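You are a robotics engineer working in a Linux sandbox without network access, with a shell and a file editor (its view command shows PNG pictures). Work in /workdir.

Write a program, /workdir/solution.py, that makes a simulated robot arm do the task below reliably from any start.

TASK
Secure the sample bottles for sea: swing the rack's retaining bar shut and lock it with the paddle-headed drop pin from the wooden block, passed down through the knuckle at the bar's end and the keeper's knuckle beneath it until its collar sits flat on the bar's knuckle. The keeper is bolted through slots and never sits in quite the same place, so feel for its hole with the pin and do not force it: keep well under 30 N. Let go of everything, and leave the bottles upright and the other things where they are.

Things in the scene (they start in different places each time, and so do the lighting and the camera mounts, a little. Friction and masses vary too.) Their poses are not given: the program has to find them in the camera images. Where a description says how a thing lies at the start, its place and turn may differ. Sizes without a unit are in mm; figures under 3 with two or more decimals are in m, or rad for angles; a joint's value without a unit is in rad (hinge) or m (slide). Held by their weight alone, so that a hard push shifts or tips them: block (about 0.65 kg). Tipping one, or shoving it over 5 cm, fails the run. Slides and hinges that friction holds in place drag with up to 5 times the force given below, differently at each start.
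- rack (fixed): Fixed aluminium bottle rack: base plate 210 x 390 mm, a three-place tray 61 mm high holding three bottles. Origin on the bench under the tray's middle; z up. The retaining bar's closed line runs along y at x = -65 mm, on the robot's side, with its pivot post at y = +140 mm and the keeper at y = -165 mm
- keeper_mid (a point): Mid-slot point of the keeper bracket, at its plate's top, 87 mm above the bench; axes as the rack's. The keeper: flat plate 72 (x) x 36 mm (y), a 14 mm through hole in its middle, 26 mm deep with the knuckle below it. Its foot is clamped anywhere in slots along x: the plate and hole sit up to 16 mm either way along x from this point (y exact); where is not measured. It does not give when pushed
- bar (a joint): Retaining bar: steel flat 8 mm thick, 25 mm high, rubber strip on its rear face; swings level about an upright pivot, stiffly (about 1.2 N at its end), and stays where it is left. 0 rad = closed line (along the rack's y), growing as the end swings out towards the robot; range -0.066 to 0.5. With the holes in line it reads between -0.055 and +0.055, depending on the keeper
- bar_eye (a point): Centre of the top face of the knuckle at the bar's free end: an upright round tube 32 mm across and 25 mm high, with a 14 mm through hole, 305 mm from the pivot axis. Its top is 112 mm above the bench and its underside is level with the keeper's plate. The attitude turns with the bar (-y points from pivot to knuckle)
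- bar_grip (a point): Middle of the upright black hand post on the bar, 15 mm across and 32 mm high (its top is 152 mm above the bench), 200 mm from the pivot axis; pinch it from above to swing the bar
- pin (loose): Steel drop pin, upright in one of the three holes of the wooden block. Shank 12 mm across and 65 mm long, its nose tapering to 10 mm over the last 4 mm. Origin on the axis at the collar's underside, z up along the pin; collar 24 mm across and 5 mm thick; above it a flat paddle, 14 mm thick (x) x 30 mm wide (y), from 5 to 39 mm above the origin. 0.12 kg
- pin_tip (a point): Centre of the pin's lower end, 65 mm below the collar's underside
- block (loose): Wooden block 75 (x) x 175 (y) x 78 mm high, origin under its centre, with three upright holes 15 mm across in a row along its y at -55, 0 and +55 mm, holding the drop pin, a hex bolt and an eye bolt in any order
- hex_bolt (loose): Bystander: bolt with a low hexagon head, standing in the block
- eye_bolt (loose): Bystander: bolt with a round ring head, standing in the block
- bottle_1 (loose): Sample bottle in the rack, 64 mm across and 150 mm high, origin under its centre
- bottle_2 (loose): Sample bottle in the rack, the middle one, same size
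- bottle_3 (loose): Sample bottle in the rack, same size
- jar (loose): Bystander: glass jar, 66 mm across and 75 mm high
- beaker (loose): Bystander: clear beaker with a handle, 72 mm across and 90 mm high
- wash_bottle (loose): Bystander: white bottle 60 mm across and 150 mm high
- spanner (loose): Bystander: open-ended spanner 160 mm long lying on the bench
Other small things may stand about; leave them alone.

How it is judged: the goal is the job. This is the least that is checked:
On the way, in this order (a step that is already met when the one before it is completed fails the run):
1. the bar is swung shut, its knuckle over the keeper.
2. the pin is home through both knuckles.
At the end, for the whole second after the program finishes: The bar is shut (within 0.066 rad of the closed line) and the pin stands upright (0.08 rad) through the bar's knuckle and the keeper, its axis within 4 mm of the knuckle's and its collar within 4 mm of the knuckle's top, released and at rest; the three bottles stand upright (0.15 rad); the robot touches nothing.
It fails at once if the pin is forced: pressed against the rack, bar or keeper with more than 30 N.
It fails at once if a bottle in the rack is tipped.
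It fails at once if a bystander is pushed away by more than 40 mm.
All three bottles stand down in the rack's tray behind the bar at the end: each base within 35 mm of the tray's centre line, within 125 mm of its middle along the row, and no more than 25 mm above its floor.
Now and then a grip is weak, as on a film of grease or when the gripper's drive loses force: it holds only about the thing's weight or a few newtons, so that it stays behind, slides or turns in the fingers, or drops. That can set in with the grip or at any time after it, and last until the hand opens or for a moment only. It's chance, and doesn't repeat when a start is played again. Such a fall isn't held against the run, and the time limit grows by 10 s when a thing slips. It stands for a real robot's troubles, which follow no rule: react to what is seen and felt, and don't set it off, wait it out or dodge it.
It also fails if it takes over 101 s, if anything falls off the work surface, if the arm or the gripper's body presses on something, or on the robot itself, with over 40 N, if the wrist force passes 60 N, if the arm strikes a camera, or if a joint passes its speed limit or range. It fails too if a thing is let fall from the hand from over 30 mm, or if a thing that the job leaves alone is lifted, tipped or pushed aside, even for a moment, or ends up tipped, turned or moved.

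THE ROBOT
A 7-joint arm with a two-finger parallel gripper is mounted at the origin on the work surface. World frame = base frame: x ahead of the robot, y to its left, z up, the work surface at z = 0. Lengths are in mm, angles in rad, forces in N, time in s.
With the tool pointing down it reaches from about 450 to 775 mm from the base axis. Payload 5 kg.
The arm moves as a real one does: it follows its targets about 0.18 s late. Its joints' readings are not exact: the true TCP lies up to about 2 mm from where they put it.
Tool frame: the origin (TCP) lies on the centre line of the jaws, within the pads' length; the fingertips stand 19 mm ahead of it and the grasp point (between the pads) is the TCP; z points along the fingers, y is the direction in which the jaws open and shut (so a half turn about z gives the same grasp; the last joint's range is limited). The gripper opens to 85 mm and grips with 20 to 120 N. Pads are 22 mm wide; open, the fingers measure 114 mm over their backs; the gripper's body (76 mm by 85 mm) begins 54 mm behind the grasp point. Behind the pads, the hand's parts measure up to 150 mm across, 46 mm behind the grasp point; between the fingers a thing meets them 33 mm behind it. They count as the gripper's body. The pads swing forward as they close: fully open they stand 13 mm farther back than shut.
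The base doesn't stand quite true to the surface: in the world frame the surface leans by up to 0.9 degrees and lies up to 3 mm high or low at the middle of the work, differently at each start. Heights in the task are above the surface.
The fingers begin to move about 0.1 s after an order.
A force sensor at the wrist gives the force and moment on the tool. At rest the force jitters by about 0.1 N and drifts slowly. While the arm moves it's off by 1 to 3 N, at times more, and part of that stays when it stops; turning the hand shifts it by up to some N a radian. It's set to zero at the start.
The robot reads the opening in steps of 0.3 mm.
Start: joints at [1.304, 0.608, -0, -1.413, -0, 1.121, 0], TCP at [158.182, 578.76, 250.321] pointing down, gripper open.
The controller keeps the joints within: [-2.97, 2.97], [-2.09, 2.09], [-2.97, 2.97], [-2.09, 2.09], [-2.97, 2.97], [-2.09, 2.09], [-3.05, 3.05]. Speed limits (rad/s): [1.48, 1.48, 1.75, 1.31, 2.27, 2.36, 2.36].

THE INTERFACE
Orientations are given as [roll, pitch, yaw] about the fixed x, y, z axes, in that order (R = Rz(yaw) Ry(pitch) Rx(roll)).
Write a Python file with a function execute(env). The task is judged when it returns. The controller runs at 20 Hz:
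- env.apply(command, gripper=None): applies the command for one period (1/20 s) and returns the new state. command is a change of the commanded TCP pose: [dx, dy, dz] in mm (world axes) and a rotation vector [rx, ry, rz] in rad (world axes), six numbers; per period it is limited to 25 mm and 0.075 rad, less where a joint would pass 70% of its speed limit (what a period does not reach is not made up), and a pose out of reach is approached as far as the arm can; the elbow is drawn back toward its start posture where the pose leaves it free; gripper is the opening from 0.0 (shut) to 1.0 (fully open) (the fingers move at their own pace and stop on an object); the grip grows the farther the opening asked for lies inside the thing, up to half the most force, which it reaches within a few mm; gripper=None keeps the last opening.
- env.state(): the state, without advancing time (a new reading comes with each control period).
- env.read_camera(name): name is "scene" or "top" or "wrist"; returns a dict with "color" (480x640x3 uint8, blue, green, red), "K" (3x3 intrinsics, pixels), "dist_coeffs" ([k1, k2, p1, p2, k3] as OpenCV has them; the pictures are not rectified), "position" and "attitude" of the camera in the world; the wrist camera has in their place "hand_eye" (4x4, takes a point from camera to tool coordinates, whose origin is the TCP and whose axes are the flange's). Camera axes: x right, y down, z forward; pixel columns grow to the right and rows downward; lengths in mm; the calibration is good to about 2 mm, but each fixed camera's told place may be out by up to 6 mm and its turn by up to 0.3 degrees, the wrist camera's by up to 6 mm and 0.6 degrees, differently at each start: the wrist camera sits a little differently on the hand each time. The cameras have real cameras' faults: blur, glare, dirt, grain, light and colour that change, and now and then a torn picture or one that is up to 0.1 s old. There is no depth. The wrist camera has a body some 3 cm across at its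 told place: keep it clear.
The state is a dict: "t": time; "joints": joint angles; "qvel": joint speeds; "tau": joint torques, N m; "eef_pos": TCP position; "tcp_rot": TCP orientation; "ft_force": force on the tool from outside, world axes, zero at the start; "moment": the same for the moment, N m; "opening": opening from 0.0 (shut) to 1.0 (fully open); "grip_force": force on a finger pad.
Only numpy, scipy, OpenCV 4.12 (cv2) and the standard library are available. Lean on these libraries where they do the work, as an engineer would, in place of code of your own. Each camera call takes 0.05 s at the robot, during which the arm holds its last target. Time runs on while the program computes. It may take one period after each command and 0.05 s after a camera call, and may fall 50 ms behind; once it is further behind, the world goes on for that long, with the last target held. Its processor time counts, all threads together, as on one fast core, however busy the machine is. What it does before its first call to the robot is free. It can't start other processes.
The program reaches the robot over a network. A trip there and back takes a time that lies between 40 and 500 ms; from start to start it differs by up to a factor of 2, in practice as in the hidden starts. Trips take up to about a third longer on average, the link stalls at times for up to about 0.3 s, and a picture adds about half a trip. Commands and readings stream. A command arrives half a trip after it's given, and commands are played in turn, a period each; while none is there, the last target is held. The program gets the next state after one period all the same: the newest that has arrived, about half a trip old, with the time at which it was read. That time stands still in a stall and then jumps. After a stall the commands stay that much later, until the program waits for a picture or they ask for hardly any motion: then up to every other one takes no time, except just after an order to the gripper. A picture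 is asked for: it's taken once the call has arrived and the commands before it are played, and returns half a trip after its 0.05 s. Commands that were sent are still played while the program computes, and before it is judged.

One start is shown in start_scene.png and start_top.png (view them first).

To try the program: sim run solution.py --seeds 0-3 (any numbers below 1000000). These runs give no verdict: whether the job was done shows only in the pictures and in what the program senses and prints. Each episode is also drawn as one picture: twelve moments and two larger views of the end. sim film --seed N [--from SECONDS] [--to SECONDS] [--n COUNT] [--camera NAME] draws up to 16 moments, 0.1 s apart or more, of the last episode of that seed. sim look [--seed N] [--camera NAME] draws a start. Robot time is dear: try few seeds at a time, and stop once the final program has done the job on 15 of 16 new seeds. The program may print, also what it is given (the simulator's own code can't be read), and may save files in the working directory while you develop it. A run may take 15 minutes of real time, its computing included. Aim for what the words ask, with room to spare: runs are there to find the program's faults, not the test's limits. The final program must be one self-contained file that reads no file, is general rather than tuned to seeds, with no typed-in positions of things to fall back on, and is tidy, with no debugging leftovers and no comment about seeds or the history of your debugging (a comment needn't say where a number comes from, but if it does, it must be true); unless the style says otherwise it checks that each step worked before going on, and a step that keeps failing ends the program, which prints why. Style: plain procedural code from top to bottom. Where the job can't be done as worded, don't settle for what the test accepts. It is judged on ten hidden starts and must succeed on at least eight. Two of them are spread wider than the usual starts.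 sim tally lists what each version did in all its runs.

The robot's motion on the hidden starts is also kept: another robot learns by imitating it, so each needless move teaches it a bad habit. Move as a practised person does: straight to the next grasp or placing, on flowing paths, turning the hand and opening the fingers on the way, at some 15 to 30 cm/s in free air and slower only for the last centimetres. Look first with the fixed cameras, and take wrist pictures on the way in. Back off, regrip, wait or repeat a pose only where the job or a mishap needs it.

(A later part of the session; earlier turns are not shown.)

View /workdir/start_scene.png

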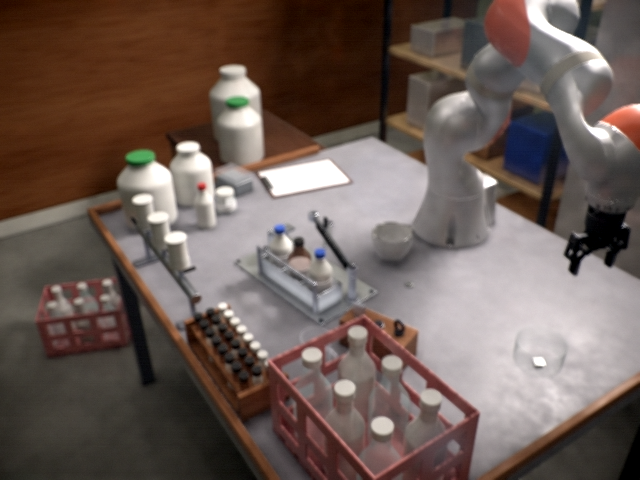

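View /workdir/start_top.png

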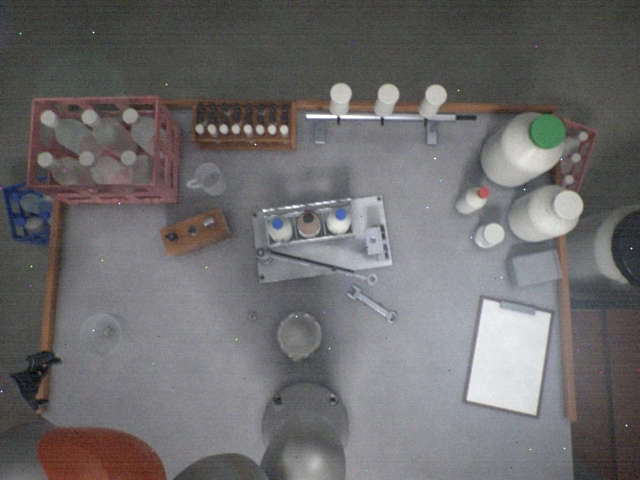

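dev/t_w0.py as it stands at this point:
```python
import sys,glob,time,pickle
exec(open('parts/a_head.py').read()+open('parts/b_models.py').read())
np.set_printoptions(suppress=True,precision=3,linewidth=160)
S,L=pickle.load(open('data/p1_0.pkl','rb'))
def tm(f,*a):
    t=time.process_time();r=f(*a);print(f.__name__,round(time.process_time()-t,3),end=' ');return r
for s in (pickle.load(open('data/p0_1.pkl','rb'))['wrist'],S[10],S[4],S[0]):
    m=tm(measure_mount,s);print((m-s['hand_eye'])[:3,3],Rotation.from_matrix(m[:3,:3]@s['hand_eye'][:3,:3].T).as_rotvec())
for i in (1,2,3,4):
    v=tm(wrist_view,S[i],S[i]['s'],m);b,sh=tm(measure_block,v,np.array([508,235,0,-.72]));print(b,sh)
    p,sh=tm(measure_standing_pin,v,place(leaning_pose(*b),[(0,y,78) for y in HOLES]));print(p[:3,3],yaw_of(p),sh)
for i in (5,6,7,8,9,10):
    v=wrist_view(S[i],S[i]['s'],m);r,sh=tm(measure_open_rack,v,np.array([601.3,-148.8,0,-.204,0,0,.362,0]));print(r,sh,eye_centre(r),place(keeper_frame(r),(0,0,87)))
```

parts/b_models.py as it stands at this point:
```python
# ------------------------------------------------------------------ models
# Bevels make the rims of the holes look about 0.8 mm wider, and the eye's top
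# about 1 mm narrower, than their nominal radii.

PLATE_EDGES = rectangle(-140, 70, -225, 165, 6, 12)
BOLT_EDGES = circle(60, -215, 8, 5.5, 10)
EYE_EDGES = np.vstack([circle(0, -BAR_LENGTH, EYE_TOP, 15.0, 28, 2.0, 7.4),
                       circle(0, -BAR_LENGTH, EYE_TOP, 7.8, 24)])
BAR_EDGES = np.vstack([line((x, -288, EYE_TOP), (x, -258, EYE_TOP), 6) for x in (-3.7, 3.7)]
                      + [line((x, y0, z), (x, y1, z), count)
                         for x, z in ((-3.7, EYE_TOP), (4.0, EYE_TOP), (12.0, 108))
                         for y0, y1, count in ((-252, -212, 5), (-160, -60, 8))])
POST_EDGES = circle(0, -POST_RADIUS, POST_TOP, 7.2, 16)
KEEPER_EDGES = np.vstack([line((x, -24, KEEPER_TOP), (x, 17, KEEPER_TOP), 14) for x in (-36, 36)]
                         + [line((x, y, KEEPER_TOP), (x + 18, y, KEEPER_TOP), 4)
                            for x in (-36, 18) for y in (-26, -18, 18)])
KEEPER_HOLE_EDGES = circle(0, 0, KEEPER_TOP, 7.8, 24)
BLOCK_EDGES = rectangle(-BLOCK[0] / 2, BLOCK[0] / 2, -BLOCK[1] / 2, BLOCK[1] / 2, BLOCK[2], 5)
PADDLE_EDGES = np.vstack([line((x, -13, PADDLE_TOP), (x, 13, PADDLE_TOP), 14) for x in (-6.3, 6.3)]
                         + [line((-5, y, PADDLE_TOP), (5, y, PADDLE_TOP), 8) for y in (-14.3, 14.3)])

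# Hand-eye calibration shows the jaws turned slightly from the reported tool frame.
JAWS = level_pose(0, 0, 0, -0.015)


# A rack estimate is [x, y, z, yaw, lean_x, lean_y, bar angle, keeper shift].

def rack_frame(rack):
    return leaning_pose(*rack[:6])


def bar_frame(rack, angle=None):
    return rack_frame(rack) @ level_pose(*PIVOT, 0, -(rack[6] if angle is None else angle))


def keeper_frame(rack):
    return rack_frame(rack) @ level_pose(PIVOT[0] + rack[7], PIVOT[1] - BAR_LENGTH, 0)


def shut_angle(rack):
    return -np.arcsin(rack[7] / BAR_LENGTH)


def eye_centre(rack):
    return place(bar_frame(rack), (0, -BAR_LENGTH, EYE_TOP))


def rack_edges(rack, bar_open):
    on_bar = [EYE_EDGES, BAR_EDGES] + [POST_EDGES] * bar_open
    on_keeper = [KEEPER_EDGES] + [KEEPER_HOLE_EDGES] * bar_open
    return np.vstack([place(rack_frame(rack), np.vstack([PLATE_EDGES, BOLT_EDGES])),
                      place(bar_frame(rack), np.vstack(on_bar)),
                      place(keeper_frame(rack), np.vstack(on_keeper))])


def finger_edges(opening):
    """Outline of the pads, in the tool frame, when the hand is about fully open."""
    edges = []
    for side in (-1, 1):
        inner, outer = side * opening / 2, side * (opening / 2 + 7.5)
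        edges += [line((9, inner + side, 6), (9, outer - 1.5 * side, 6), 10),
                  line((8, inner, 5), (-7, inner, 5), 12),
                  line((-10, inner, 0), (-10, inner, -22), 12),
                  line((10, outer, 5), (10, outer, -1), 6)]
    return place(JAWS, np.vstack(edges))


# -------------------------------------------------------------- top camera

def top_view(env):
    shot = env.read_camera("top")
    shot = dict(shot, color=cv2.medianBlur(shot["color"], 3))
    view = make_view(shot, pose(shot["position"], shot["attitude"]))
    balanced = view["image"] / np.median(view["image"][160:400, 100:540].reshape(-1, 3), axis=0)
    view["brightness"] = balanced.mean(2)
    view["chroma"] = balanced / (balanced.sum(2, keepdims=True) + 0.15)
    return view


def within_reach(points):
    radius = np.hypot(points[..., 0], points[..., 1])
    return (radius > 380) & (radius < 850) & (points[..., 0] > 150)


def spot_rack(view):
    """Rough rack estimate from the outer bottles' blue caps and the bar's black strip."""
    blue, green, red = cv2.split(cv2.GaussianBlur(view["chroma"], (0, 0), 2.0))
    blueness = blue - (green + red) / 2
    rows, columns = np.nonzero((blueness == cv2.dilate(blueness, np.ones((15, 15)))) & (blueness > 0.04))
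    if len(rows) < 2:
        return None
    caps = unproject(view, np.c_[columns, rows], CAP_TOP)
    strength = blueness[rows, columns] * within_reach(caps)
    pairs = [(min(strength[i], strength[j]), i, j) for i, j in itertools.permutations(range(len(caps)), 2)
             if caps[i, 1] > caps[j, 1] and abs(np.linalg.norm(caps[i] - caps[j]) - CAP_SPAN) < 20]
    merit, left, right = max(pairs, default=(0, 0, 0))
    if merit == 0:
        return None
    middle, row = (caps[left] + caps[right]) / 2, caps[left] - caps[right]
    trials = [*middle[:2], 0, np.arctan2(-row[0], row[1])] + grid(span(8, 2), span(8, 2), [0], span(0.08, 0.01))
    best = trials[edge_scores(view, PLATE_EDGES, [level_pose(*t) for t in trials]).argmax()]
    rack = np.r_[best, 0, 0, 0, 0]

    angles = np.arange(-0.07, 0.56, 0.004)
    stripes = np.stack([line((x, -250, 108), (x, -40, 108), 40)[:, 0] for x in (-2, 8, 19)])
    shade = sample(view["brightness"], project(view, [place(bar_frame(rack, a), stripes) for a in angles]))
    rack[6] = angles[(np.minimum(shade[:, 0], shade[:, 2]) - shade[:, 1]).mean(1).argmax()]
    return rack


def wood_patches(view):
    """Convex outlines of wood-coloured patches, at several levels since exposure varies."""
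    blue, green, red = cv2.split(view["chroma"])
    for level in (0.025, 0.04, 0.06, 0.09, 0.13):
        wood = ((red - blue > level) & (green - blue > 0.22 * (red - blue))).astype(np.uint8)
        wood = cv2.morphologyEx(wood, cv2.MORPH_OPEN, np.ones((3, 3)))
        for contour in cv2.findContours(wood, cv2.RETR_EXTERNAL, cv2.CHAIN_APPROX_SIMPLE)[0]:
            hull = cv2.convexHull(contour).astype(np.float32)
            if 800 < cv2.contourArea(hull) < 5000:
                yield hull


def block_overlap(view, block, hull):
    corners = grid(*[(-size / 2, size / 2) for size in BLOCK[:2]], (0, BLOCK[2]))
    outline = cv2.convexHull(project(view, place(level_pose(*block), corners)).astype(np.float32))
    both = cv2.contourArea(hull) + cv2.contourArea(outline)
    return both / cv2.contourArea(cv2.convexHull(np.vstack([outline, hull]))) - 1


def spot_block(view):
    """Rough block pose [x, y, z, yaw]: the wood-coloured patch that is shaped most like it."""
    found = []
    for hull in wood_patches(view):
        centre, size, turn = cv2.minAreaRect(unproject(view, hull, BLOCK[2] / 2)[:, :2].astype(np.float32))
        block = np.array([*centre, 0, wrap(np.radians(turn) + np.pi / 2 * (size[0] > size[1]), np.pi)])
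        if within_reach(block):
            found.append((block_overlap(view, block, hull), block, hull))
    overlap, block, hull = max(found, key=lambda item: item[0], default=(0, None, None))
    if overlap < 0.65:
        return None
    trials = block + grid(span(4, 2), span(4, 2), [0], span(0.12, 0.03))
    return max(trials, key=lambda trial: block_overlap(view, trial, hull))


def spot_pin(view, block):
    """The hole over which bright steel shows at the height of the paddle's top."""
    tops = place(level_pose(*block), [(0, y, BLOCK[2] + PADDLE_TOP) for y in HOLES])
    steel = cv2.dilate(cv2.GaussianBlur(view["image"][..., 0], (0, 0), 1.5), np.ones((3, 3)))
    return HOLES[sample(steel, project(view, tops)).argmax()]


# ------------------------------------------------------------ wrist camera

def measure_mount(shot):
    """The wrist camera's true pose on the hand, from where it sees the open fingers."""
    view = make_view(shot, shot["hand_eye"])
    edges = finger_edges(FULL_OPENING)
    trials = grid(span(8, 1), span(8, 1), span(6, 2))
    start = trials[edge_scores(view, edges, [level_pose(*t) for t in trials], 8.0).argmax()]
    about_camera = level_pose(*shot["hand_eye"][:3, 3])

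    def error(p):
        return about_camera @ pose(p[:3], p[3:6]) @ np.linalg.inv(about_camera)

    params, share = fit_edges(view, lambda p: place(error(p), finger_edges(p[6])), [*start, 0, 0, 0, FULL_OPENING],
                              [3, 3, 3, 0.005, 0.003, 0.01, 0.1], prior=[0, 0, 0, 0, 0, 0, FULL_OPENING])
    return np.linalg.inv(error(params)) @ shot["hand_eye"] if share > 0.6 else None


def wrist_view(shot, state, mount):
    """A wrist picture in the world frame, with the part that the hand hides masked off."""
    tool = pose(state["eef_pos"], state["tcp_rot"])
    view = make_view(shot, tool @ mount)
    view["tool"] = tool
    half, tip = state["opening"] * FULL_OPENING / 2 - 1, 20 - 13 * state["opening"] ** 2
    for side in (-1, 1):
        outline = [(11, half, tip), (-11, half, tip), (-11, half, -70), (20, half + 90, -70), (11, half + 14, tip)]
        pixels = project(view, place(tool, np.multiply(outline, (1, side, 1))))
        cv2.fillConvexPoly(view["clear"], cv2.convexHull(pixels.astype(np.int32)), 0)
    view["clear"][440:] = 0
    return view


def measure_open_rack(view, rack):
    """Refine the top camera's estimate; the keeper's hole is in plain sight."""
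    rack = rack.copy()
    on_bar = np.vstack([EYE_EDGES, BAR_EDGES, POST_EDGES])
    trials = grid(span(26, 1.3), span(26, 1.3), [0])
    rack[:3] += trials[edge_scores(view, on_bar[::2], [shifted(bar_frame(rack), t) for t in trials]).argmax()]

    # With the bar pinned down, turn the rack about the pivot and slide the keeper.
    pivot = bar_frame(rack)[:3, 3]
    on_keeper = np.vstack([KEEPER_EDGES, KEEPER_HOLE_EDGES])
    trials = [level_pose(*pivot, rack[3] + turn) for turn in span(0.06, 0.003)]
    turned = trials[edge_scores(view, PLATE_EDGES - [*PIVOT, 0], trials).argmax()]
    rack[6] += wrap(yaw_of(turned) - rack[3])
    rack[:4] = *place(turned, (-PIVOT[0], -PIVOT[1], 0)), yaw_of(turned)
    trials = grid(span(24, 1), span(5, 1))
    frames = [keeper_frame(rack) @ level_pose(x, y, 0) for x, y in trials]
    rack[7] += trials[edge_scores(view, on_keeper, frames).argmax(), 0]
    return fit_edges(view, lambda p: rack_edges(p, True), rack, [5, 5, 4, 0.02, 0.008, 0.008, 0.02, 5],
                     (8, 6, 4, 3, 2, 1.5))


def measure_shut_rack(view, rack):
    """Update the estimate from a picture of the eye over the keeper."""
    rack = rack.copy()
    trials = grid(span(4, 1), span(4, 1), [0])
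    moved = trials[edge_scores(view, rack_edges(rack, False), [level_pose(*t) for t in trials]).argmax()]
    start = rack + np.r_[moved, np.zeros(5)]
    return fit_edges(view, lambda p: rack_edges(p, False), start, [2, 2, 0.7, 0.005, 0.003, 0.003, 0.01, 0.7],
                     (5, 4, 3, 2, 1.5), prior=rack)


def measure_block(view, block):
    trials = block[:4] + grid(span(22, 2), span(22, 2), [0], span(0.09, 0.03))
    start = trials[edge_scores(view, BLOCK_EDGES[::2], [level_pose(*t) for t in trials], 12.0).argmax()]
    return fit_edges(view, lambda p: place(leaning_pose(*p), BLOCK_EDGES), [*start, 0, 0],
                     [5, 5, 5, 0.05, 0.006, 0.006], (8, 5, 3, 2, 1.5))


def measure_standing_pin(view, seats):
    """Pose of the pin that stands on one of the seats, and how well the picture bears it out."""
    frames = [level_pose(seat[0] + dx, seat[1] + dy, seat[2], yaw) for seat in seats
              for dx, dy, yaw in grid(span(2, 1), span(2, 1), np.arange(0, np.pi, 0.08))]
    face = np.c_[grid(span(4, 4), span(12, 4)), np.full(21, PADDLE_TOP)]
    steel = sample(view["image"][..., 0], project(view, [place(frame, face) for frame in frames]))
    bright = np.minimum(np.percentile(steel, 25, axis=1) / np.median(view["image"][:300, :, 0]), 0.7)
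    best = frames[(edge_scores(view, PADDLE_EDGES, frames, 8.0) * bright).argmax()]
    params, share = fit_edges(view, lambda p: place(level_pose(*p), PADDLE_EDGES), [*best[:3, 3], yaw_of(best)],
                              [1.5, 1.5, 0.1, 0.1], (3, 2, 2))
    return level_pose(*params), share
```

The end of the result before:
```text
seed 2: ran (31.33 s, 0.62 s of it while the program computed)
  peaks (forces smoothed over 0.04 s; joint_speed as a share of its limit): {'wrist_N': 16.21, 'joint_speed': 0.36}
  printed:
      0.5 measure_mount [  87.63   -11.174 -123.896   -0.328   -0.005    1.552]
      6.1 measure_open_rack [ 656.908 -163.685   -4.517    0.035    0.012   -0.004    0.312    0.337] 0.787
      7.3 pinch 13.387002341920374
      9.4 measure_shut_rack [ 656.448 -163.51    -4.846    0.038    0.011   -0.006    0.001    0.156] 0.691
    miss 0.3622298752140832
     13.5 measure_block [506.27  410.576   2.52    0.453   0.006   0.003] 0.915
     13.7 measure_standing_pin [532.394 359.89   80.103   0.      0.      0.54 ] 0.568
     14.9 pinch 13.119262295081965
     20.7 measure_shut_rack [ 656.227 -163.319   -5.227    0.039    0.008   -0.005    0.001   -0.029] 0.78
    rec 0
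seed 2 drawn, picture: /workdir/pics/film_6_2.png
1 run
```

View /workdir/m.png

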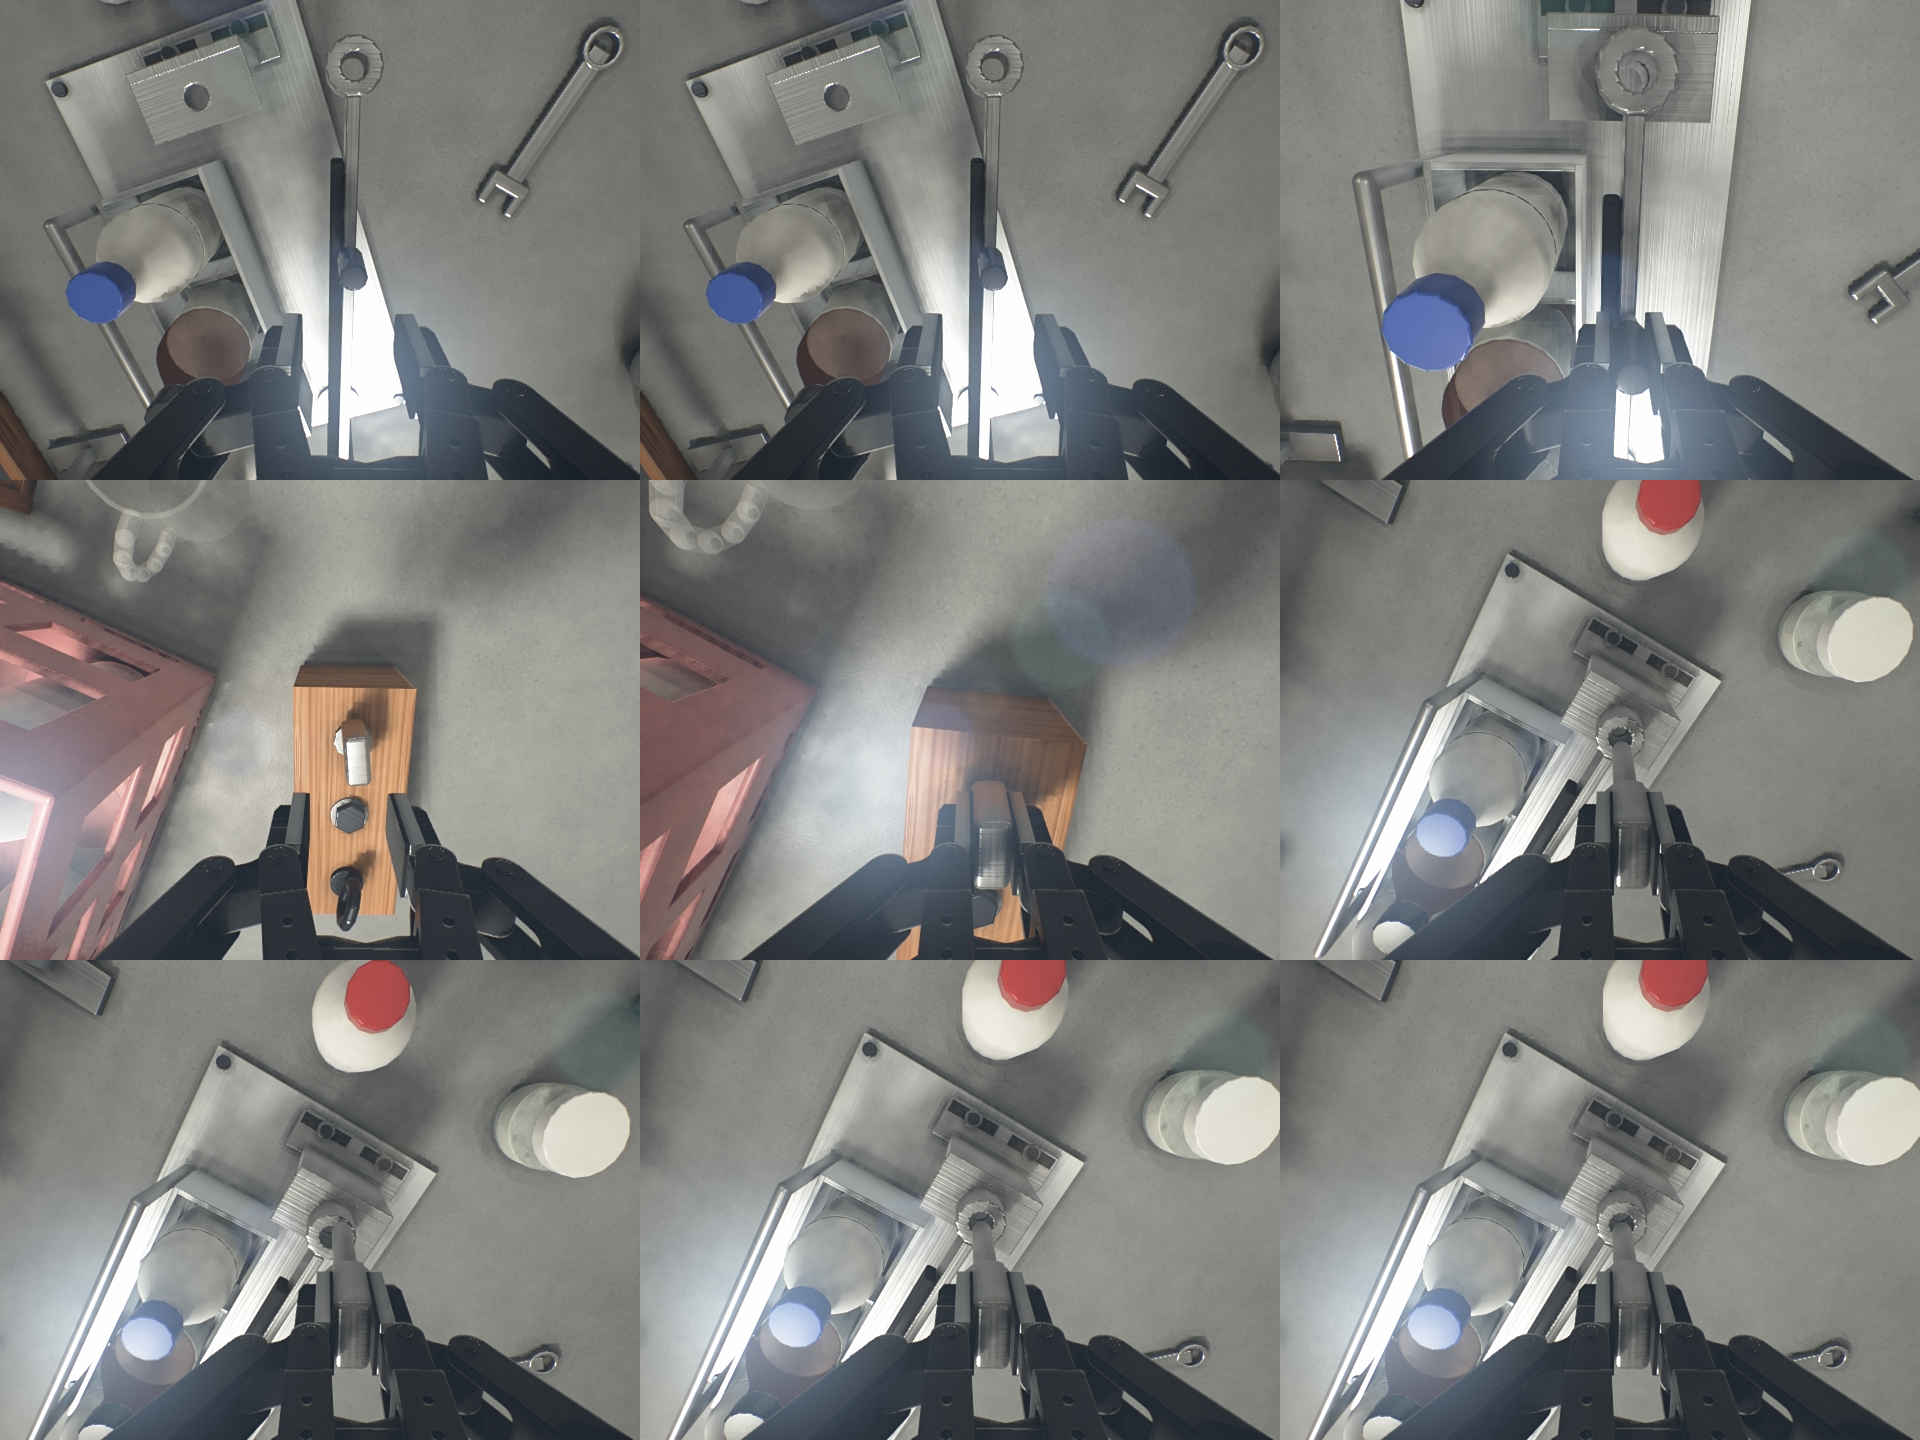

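```bash
cd /workdir; cat > dev/lg.py <<'E'
import sys,pickle,numpy as np
np.set_printoptions(suppress=True,precision=2,linewidth=200,floatmode='fixed')
S,L,N=pickle.load(open(f'data/r_{int(sys.argv[1]):03d}.pkl','rb'))
a,b=float(sys.argv[2]),float(sys.argv[3]);n=int(sys.argv[4]) if len(sys.argv)>4 else 1
p=L[0][2]['eef_pos'].copy()
for i,(c,g,s) in enumerate(L):
    p=p+c[:3]
    if a<=s['t']<=b and i%n==0: print(f"{s['t']:.2f}",p,s['eef_pos'],s['ft_force'],s['moment'],g if g is None else round(g*85),round(s['opening']*85,1),round(s['grip_force'],1))
E
python3 dev/lg.py 0 6.5 10.5 3; echo; python3 dev/lg.py 0 14.5 17 3; echo; python3 dev/lg.py 0 22 29 2
python3 -c "
import pickle,cv2,numpy as np
S,L,N=pickle.load(open('data/r_000.pkl','rb'))
print([(s['s']['t'],np.abs(s['s']['qvel']).max().round(3)) for s in S])
def z(i,x,y,w=120,h=220,f=4): return cv2.resize(S[i]['color'][y:y+h,x:x+w],None,fx=f,fy=f,interpolation=cv2.INTER_CUBIC)
cv2.imwrite('m.png',np.hstack([z(7,285,205),z(8,285,205),z(10,285,205),z(4,295,0)]))"
```

View /workdir/m.png

```text
6.54 [ 534.92 -218.43  185.34] [ 538.52 -214.96  204.39] [ 0.07 -0.08  0.85] [ 0.01 -0.00  0.00] None 38.0 0.0
6.69 [ 532.34 -220.93  164.08] [ 537.43 -216.12  198.75] [-0.10  0.11  0.11] [ 0.02 -0.01  0.01] None 38.0 0.0
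6.83 [ 531.39 -221.86  148.55] [ 535.21 -218.42  184.96] [ 0.38 -0.11  0.81] [ 0.01 -0.00  0.01] None 38.0 0.0
6.99 [ 531.18 -222.05  139.70] [ 532.83 -220.67  165.44] [-0.27 -0.83 -0.09] [ 0.00  0.00 -0.00] None 38.0 0.0
7.14 [ 531.17 -222.07  137.26] [ 531.68 -221.68  150.54] [1.13 0.26 0.15] [-0.00 -0.00 -0.00] None 38.0 0.0
7.28 [ 531.17 -222.07  137.23] [ 531.25 -221.97  141.94] [-0.75 -0.41  0.24] [ 0.01 -0.00 -0.00] None 38.0 0.0
7.44 [ 531.17 -222.07  137.23] [ 531.14 -222.05  138.26] [-0.35 -0.07 -0.03] [-0.00 -0.00 -0.00] 0 38.0 0.0
7.59 [ 531.17 -222.07  137.23] [ 531.15 -222.07  137.44] [-0.58  0.07  0.16] [-0.01 -0.00  0.00] 0 29.7 0.0
7.74 [ 531.17 -222.07  137.23] [ 531.24 -222.09  137.44] [-1.24  0.62  5.05] [0.16 0.19 0.01] 0 13.4 62.7
7.88 [ 531.50 -222.15  137.23] [ 531.24 -222.09  137.43] [-1.44  0.59  6.62] [0.18 0.27 0.01] None 13.4 62.8
8.04 [ 538.42 -223.91  137.24] [ 531.26 -222.08  137.43] [-1.76  1.07  7.10] [ 0.21  0.33 -0.00] None 13.4 62.8
8.19 [ 553.51 -226.99  137.26] [ 532.39 -222.38  137.42] [-5.63  1.52  9.61] [ 0.33  1.00 -0.02] None 13.4 63.1
8.34 [ 569.45 -228.99  137.31] [ 539.96 -224.29  137.42] [-7.00  0.05  9.07] [-0.04  1.11 -0.02] None 13.4 63.0
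8.48 [ 582.51 -229.69  137.35] [ 552.62 -226.82  137.42] [-5.55 -2.58  7.86] [-0.33  1.09 -0.01] None 13.4 62.9
8.64 [ 590.55 -229.71  137.39] [ 568.35 -228.87  137.44] [-4.62 -3.00  6.76] [-0.39  0.97 -0.01] None 13.4 62.8
8.79 [ 593.57 -229.67  137.40] [ 580.80 -229.63  137.46] [-4.97 -1.84  7.36] [-0.21  0.84 -0.01] None 13.4 62.7
8.94 [ 593.72 -229.66  137.40] [ 588.84 -229.74  137.48] [-5.29  0.12  5.66] [ 0.03  0.77 -0.02] None 13.4 62.6
9.09 [ 593.72 -229.66  137.40] [ 592.33 -229.68  137.49] [-5.39  0.61  5.91] [ 0.19  0.76 -0.03] None 13.4 62.6
9.48 [ 593.72 -229.66  137.40] [ 593.49 -229.64  137.50] [-5.68  1.05  5.59] [ 0.28  0.78 -0.03] 32 13.4 62.6
9.62 [ 593.72 -229.66  137.40] [ 593.50 -229.66  137.50] [-5.56  0.75  5.46] [ 0.25  0.78 -0.03] 32 13.4 62.6
9.78 [ 593.72 -229.66  137.40] [ 593.71 -229.67  137.40] [-0.66 -0.23  0.12] [ 0.00 -0.00 -0.00] 32 29.2 0.0
9.93 [ 593.72 -229.66  142.15] [ 593.71 -229.67  137.40] [-0.67 -0.31 -0.08] [ 0.01 -0.00  0.00] 32 32.1 0.0
10.08 [ 593.72 -229.66  159.59] [ 593.70 -229.65  137.44] [-0.59 -0.21 -0.04] [ 0.01 -0.01  0.00] 32 32.1 0.0
10.23 [ 593.72 -229.66  185.68] [ 593.65 -229.63  139.72] [-0.91 -0.75 -0.74] [ 0.00 -0.01  0.00] 32 32.1 0.0
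10.38 [ 593.11 -223.28  203.36] [ 593.65 -229.63  150.62] [-0.97  0.34 -0.87] [ 0.01 -0.01  0.00] 32 32.1 0.0

14.56 [532.41 359.90 111.33] [533.22 360.76 137.85] [-1.09  0.76 -0.72] [ 0.00  0.01 -0.01] None 32.1 0.0
14.70 [532.40 359.89 108.19] [532.67 360.17 123.09] [-0.10 -0.28 -0.07] [-0.01 -0.00  0.00] None 32.1 0.0
14.86 [532.40 359.89 108.10] [532.42 359.94 113.10] [-0.50  0.10 -0.39] [ 0.00  0.01 -0.00] None 32.1 0.0
15.01 [532.40 359.89 108.10] [532.38 359.88 109.32] [-0.73 -0.01  0.11] [ 0.00 -0.00 -0.01] 0 32.1 0.0
15.15 [532.40 359.89 108.10] [532.39 359.89 108.39] [-0.90  0.24  0.24] [ 0.00 -0.00 -0.01] 0 24.9 0.0
15.31 [532.40 359.89 108.10] [532.46 359.93 108.31] [-1.32 -0.58  5.02] [-0.12  0.15 -0.01] 0 13.1 59.1
15.46 [532.40 359.89 108.10] [532.46 359.92 108.30] [-1.63 -0.63  5.52] [-0.15  0.19 -0.01] None 13.1 59.2
15.61 [532.40 359.89 108.10] [532.47 359.93 108.30] [-1.73 -0.68  5.83] [-0.16  0.20 -0.00] None 13.1 59.2
16.00 [532.40 359.89 108.92] [532.47 359.92 108.30] [-1.78 -0.72  5.61] [-0.17  0.19 -0.01] None 13.1 59.2
16.15 [532.40 359.89 118.91] [532.44 359.90 108.34] [-1.06 -0.42  2.45] [-0.09  0.08 -0.01] None 13.1 59.1
16.30 [532.40 359.89 142.24] [532.29 359.81 110.77] [ 0.03  0.23 -2.08] [ 0.00 -0.00 -0.00] None 13.1 58.4
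16.45 [532.40 359.89 178.20] [532.31 359.82 122.02] [-0.47 -0.24 -3.23] [ 0.01 -0.01 -0.00] None 13.1 58.4
16.60 [532.40 359.89 215.10] [532.43 359.89 144.55] [-0.59 -1.05 -2.61] [ 0.01 -0.00 -0.01] None 13.1 58.4
16.74 [532.47 359.24 245.28] [532.71 360.06 175.91] [-1.78 -0.84 -0.85] [ 0.01 -0.01 -0.00] None 13.1 58.4
16.79 [533.83 344.63 266.93] [532.79 360.10 187.77] [-0.96 -0.85 -1.80] [ 0.01 -0.01  0.01] None 13.1 58.4

22.05 [ 596.88 -343.10  201.39] [ 596.83 -343.08  201.72] [-0.07 -0.50 -1.37] [0.01 0.00 0.00] None 13.1 58.4
22.15 [ 596.88 -343.10  201.24] [ 596.84 -343.07  201.59] [-0.29 -0.20 -1.12] [ 0.00 -0.00 -0.00] None 13.1 58.4
22.25 [ 596.88 -343.10  201.09] [ 596.83 -343.08  201.45] [-0.28 -0.25 -1.24] [ 0.01 -0.00  0.00] None 13.1 58.4
22.35 [ 596.88 -343.10  200.94] [ 596.83 -343.08  201.31] [-0.25 -0.14 -1.31] [0.00 0.00 0.01] None 13.1 58.4
22.45 [ 596.88 -343.10  200.79] [ 596.83 -343.08  201.16] [-0.35 -0.24 -1.24] [ 0.01 -0.01  0.01] None 13.1 58.4
22.55 [ 596.88 -343.10  200.64] [ 596.83 -343.08  201.01] [-0.24 -0.54 -1.56] [ 0.01 -0.00  0.01] None 13.1 58.4
22.65 [ 596.88 -343.10  200.49] [ 596.83 -343.07  200.86] [-0.51 -0.54 -1.42] [ 0.01 -0.01 -0.00] None 13.1 58.4
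22.75 [ 596.88 -343.10  200.34] [ 596.84 -343.07  200.72] [-0.45 -0.49 -1.30] [ 0.01 -0.01 -0.00] None 13.1 58.4
22.85 [ 596.88 -343.10  200.19] [ 596.83 -343.07  200.56] [-0.44 -0.43 -1.45] [ 0.01 -0.00 -0.00] None 13.1 58.4
22.95 [ 596.88 -343.10  200.04] [ 596.84 -343.07  200.41] [-0.23 -0.18 -1.35] [ 0.00 -0.01  0.00] None 13.1 58.4
23.05 [ 596.88 -343.10  199.89] [ 596.83 -343.07  200.26] [-0.67 -0.28 -1.16] [ 0.01 -0.00  0.00] None 13.1 58.4
23.15 [ 596.88 -343.10  199.74] [ 596.83 -343.07  200.12] [-0.65 -0.44 -0.23] [ 0.01  0.01 -0.00] None 13.1 58.4
23.25 [ 596.88 -343.10  199.59] [ 596.85 -343.10  200.06] [-0.85 -0.08  2.08] [ 0.06  0.11 -0.00] None 13.1 58.8
23.35 [ 596.88 -343.10  199.44] [ 596.88 -343.12  200.01] [-1.32  0.09  4.47] [0.10 0.21 0.00] None 13.1 59.2
23.45 [ 596.88 -343.10  199.29] [ 596.91 -343.14  199.97] [-1.73  0.16  6.72] [ 0.15  0.31 -0.01] None 13.1 59.5
23.53 [ 596.88 -343.10  199.22] [ 596.93 -343.15  199.94] [-1.81  0.25  8.59] [0.19 0.39 0.00] None 13.1 59.8
23.65 [ 596.88 -343.10  199.22] [ 596.96 -343.17  199.89] [-2.24  0.69 11.34] [0.25 0.51 0.00] None 13.1 60.2
23.75 [ 596.88 -343.10  199.22] [ 596.99 -343.18  199.85] [-2.54  0.64 13.27] [ 0.30  0.59 -0.00] None 13.1 60.5
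23.85 [ 596.88 -343.10  199.22] [ 596.99 -343.19  199.84] [-2.88  0.51 13.80] [0.31 0.64 0.00] None 13.1 60.6
23.95 [ 596.88 -343.10  199.22] [ 597.00 -343.19  199.84] [-3.00  0.85 14.25] [ 0.33  0.65 -0.00] None 13.1 60.6
24.05 [ 596.88 -343.10  199.22] [ 597.00 -343.19  199.84] [-2.90  0.75 14.30] [ 0.33  0.66 -0.00] None 13.1 60.6
24.15 [ 596.88 -343.10  199.22] [ 597.00 -343.19  199.84] [-2.93  0.78 14.26] [0.33 0.65 0.00] None 13.1 60.6
24.24 [ 596.88 -343.10  199.22] [ 597.00 -343.19  199.84] [-2.94  0.88 14.30] [0.33 0.67 0.00] None 13.1 60.6
24.34 [ 596.88 -343.10  199.22] [ 597.01 -343.19  199.84] [-2.94  0.74 14.36] [ 0.33  0.66 -0.01] None 13.1 60.6
24.45 [ 596.88 -343.10  199.22] [ 597.01 -343.19  199.84] [-2.90  0.73 14.44] [ 0.33  0.67 -0.01] None 13.1 60.6
24.55 [ 596.88 -343.10  199.49] [ 597.00 -343.20  199.83] [-2.82  0.86 14.29] [ 0.33  0.66 -0.00] None 13.1 60.6
24.65 [ 596.88 -343.10  201.77] [ 597.01 -343.20  199.84] [-2.96  0.67 14.36] [ 0.34  0.66 -0.00] None 13.1 60.6
24.75 [ 596.88 -343.10  203.21] [ 596.98 -343.18  199.86] [-2.99  0.80 13.18] [ 0.34  0.64 -0.00] None 13.1 60.5
24.85 [ 596.88 -343.10  203.22] [ 596.91 -343.11  200.14] [-0.71 -0.22 -0.70] [0.03 0.00 0.00] None 13.1 58.4
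24.95 [ 596.88 -343.10  203.22] [ 596.83 -343.07  201.28] [-0.10  0.14 -1.32] [ 0.01 -0.00  0.00] None 13.1 58.4
25.05 [ 596.88 -343.10  203.22] [ 596.85 -343.09  202.39] [-0.60 -0.22 -1.81] [ 0.01 -0.01  0.00] None 13.1 58.4
25.06 [ 596.88 -342.81  203.17] [ 596.85 -343.08  202.44] [-0.58 -0.20 -1.67] [ 0.01 -0.01  0.00] None 13.1 58.4
25.25 [ 596.88 -339.48  202.58] [ 596.84 -343.08  203.04] [-0.41 -0.15 -1.97] [ 0.01 -0.01 -0.00] None 13.1 58.4
25.34 [ 596.89 -333.77  201.57] [ 596.84 -343.06  203.10] [-0.34 -0.46 -2.02] [-0.00 -0.01  0.00] None 13.1 58.4
25.45 [ 596.89 -331.65  201.19] [ 596.83 -342.14  202.95] [-0.83 -0.83 -2.06] [-0.04 -0.01 -0.00] None 13.1 58.4
25.55 [ 596.89 -331.59  201.18] [ 596.79 -339.07  202.38] [-0.56 -0.65 -1.15] [-0.00 -0.01  0.01] None 13.1 58.4
25.65 [ 596.89 -331.59  201.18] [ 596.86 -335.28  201.76] [-0.39  0.25 -1.22] [ 0.04 -0.00  0.00] None 13.1 58.4
25.75 [ 596.89 -331.59  201.18] [ 596.88 -333.02  201.38] [-0.33 -0.15 -1.24] [ 0.03 -0.00  0.01] None 13.1 58.4
25.83 [ 596.89 -331.59  201.18] [ 596.87 -332.18  201.23] [-0.27 -0.15 -1.44] [ 0.02 -0.00  0.00] None 13.1 58.4
26.22 [ 596.89 -331.59  200.78] [ 596.83 -331.62  201.11] [-0.22 -0.38 -1.31] [0.01 0.00 0.01] None 13.1 58.4
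26.32 [ 596.89 -331.59  200.38] [ 596.84 -331.58  201.09] [-0.15 -0.49 -1.43] [ 0.01 -0.00  0.01] None 13.1 58.4
26.41 [ 596.89 -331.59  199.98] [ 596.84 -331.60  200.94] [-0.33 -0.49 -1.30] [0.01 0.00 0.01] None 13.1 58.4
26.50 [ 596.89 -331.59  199.58] [ 596.85 -331.58  200.67] [-0.40 -0.37 -1.58] [ 0.01 -0.00  0.01] None 13.1 58.4
26.62 [ 596.89 -331.59  199.18] [ 596.85 -331.57  200.25] [-0.47 -0.94 -1.53] [ 0.01 -0.00  0.01] None 13.1 58.4
26.72 [ 596.89 -331.59  198.78] [ 596.89 -331.61  200.01] [-1.15 -1.00  3.32] [0.05 0.15 0.01] None 13.1 58.9
26.82 [ 596.89 -331.59  198.58] [ 596.94 -331.66  199.82] [-1.87 -0.81  7.83] [0.10 0.32 0.01] None 13.1 59.7
26.92 [ 596.89 -331.59  198.58] [ 596.99 -331.70  199.61] [-2.40 -0.58 11.99] [0.16 0.49 0.02] None 13.1 60.4
27.02 [ 596.89 -331.59  198.58] [ 597.04 -331.73  199.45] [-2.73 -0.41 14.57] [0.22 0.61 0.02] None 13.1 60.8
27.12 [ 596.89 -331.59  198.58] [ 597.06 -331.74  199.37] [-2.87 -0.32 15.68] [0.25 0.65 0.02] None 13.1 60.9
27.22 [ 596.89 -331.59  198.58] [ 597.07 -331.75  199.33] [-2.80 -0.16 15.86] [0.26 0.67 0.02] None 13.1 61.0
27.32 [ 596.89 -331.59  198.58] [ 597.07 -331.75  199.32] [-2.76 -0.25 16.23] [0.26 0.67 0.01] None 13.1 61.0
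27.42 [ 596.89 -331.59  198.58] [ 597.07 -331.76  199.32] [-3.10 -0.18 16.07] [0.26 0.68 0.02] None 13.1 61.0
27.52 [ 596.89 -331.59  198.58] [ 597.08 -331.75  199.32] [-2.81 -0.23 16.13] [0.25 0.68 0.01] None 13.1 61.0
27.62 [ 596.89 -331.59  198.58] [ 597.07 -331.76  199.32] [-2.89 -0.21 16.24] [0.26 0.67 0.02] None 13.1 61.0
27.72 [ 596.89 -331.59  198.58] [ 597.07 -331.76  199.32] [-2.85 -0.18 16.36] [0.26 0.67 0.02] None 13.1 61.0
27.82 [ 596.89 -331.59  198.58] [ 597.07 -331.76  199.32] [-2.69 -0.23 16.20] [0.26 0.68 0.02] None 13.1 61.0
27.92 [ 596.89 -331.59  198.58] [ 597.07 -331.76  199.32] [-3.00 -0.27 16.24] [0.26 0.68 0.02] None 13.1 61.0
28.25 [ 596.89 -331.59  198.58] [ 597.07 -331.76  199.32] [-2.80 -0.47 16.10] [0.26 0.67 0.02] 32 13.1 61.0
28.35 [ 596.89 -331.59  198.58] [ 597.08 -331.75  199.31] [-2.81 -0.32 16.26] [0.26 0.68 0.01] 32 13.1 61.0
28.45 [ 596.89 -331.59  198.58] [ 596.92 -331.62  198.71] [-0.48 -0.30 -0.20] [ 0.01 -0.01  0.01] 32 23.8 0.0
28.55 [ 596.89 -331.59  198.58] [ 596.88 -331.59  198.58] [-0.44 -0.58  0.05] [ 0.00 -0.00  0.00] 32 31.9 0.0
28.64 [ 596.89 -331.59  200.10] [ 596.88 -331.59  198.59] [-0.24 -0.65  0.06] [ 0.01 -0.01  0.01] None 32.1 0.0
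28.75 [ 596.89 -331.59  206.62] [ 596.88 -331.59  198.58] [-0.29 -0.46 -0.05] [ 0.01 -0.00  0.00] None 32.1 0.0
28.85 [ 596.89 -331.59  219.12] [ 596.86 -331.58  198.83] [-0.15 -0.38 -0.06] [ 0.01 -0.01  0.00] None 32.1 0.0
28.94 [ 596.89 -331.59  236.68] [ 596.83 -331.56  200.53] [-0.61  0.04 -0.84] [ 0.01 -0.00  0.00] None 32.1 0.0
[(0.1667, np.float64(0.002)), (0.4917, np.float64(0.001)), (5.85, np.float64(0.092)), (6.0833, np.float64(0.013)), (9.4333, np.float64(0.017)), (13.5083, np.float64(0.023)), (15.95, np.float64(0.011)), (20.7167, np.float64(0.012)), (21.7, np.float64(0.009)), (26.1083, np.float64(0.004)), (28.1417, np.float64(0.004)), (29.9667, np.float64(0.005))]
```

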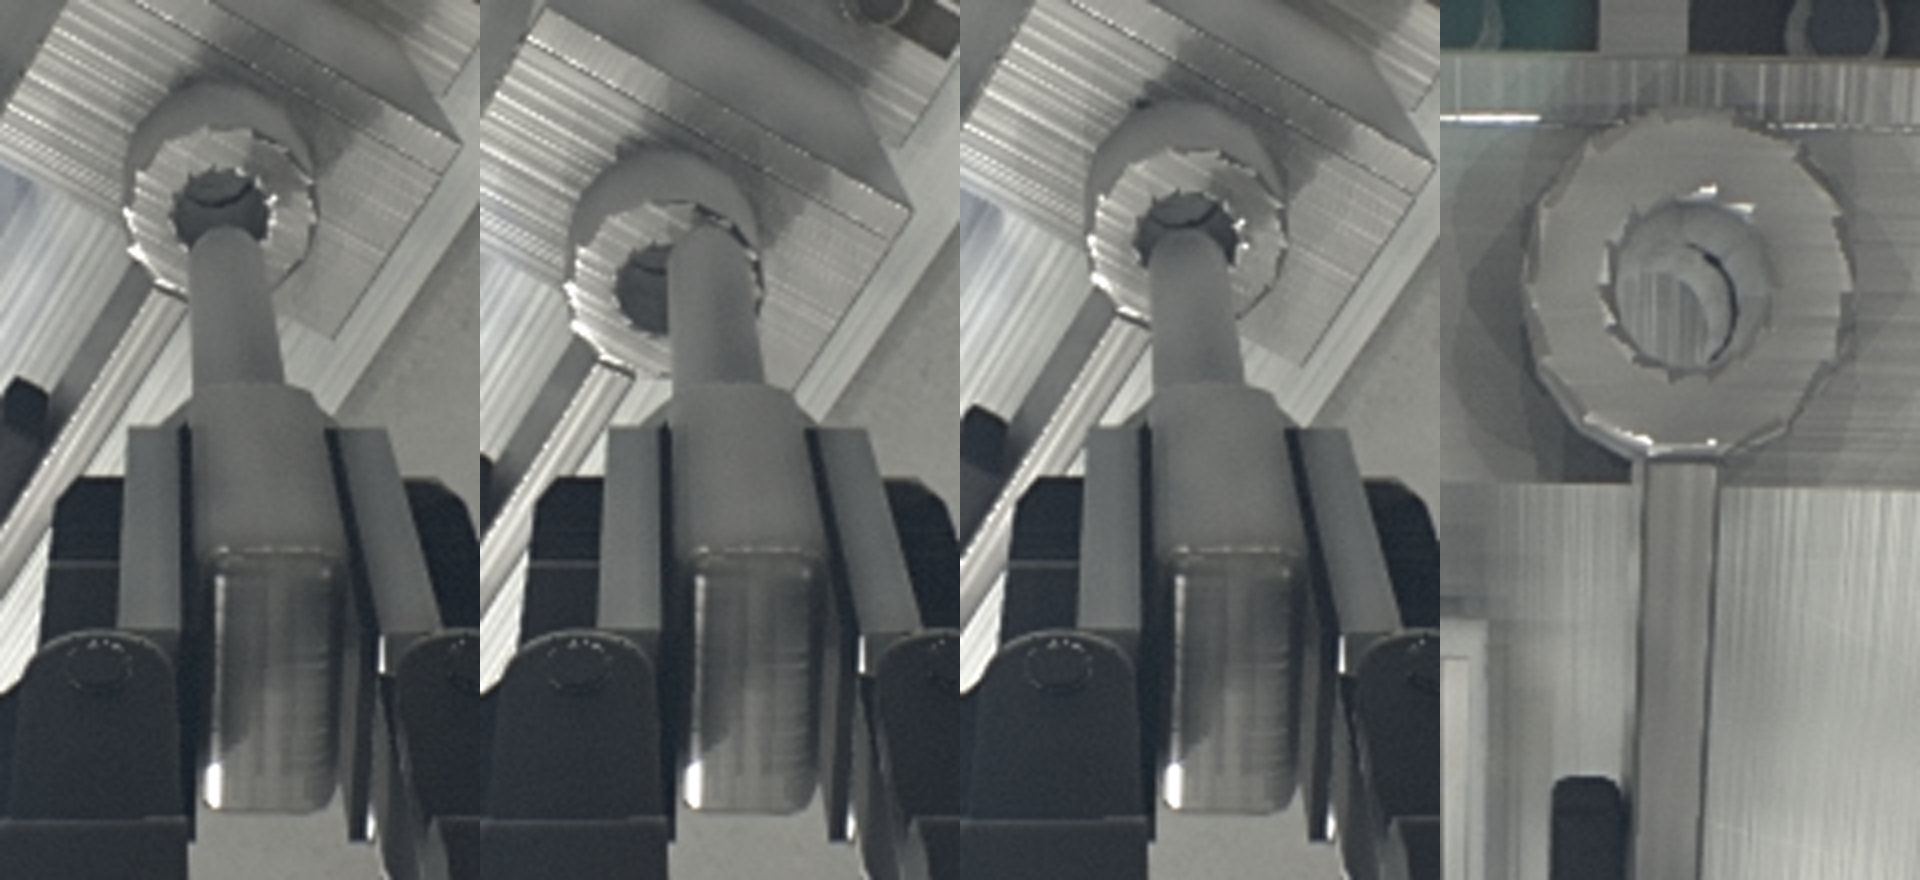

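```bash
cd /workdir; cat > dev/t2.py <<'E'
import sys,glob,time,pickle
exec(open('parts/a_head.py').read()+open('parts/b_models.py').read())
np.set_printoptions(suppress=True,precision=3,linewidth=160)
S,L,N=pickle.load(open('data/r_000.pkl','rb'));R={}
for n in N: R.setdefault(n[0],[]).append(n[5])
m=R['measure_mount'][0];rack=R['measure_shut_rack'][-1][0];pin=R['measure_standing_pin'][0][0]
def dr(i,P,x,y,w=120,h=220,f=4):
    v=wrist_view(S[i],S[i]['s'],m);im=cv2.resize(S[i]['color'][y:y+h,x:x+w],None,fx=f,fy=f,interpolation=cv2.INTER_CUBIC)
    for u in project(v,P(v)): cv2.circle(im,tuple(np.round((u-[x,y]+.5)*f-.5).astype(int)),1,(0,255,0),-1)
    return im
g=wrist_view(S[6],S[6]['s'],m)['tool'];h=np.linalg.inv(g)@pin;print(h)
PM=np.vstack([PADDLE_EDGES,circle(0,0,-65,5,16),circle(0,0,0,12,20),rectangle(-7,7,-15,15,5,3)])[:,0]
f=lambda v:np.vstack([place(v['tool']@h,PM),rack_edges(rack,False)[:,0]])
cv2.imwrite('m.png',np.hstack([dr(5,lambda v:place(pin,PM),290,200),dr(6,f,290,205),dr(7,f,285,205),dr(10,f,285,205)]))
E
python3 dev/t2.py
```

View /workdir/m.png

```text
[[-0.    -1.     0.    -0.005]
 [-1.     0.    -0.     0.088]
 [ 0.    -0.    -1.    28.202]
 [ 0.     0.     0.     1.   ]]
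```

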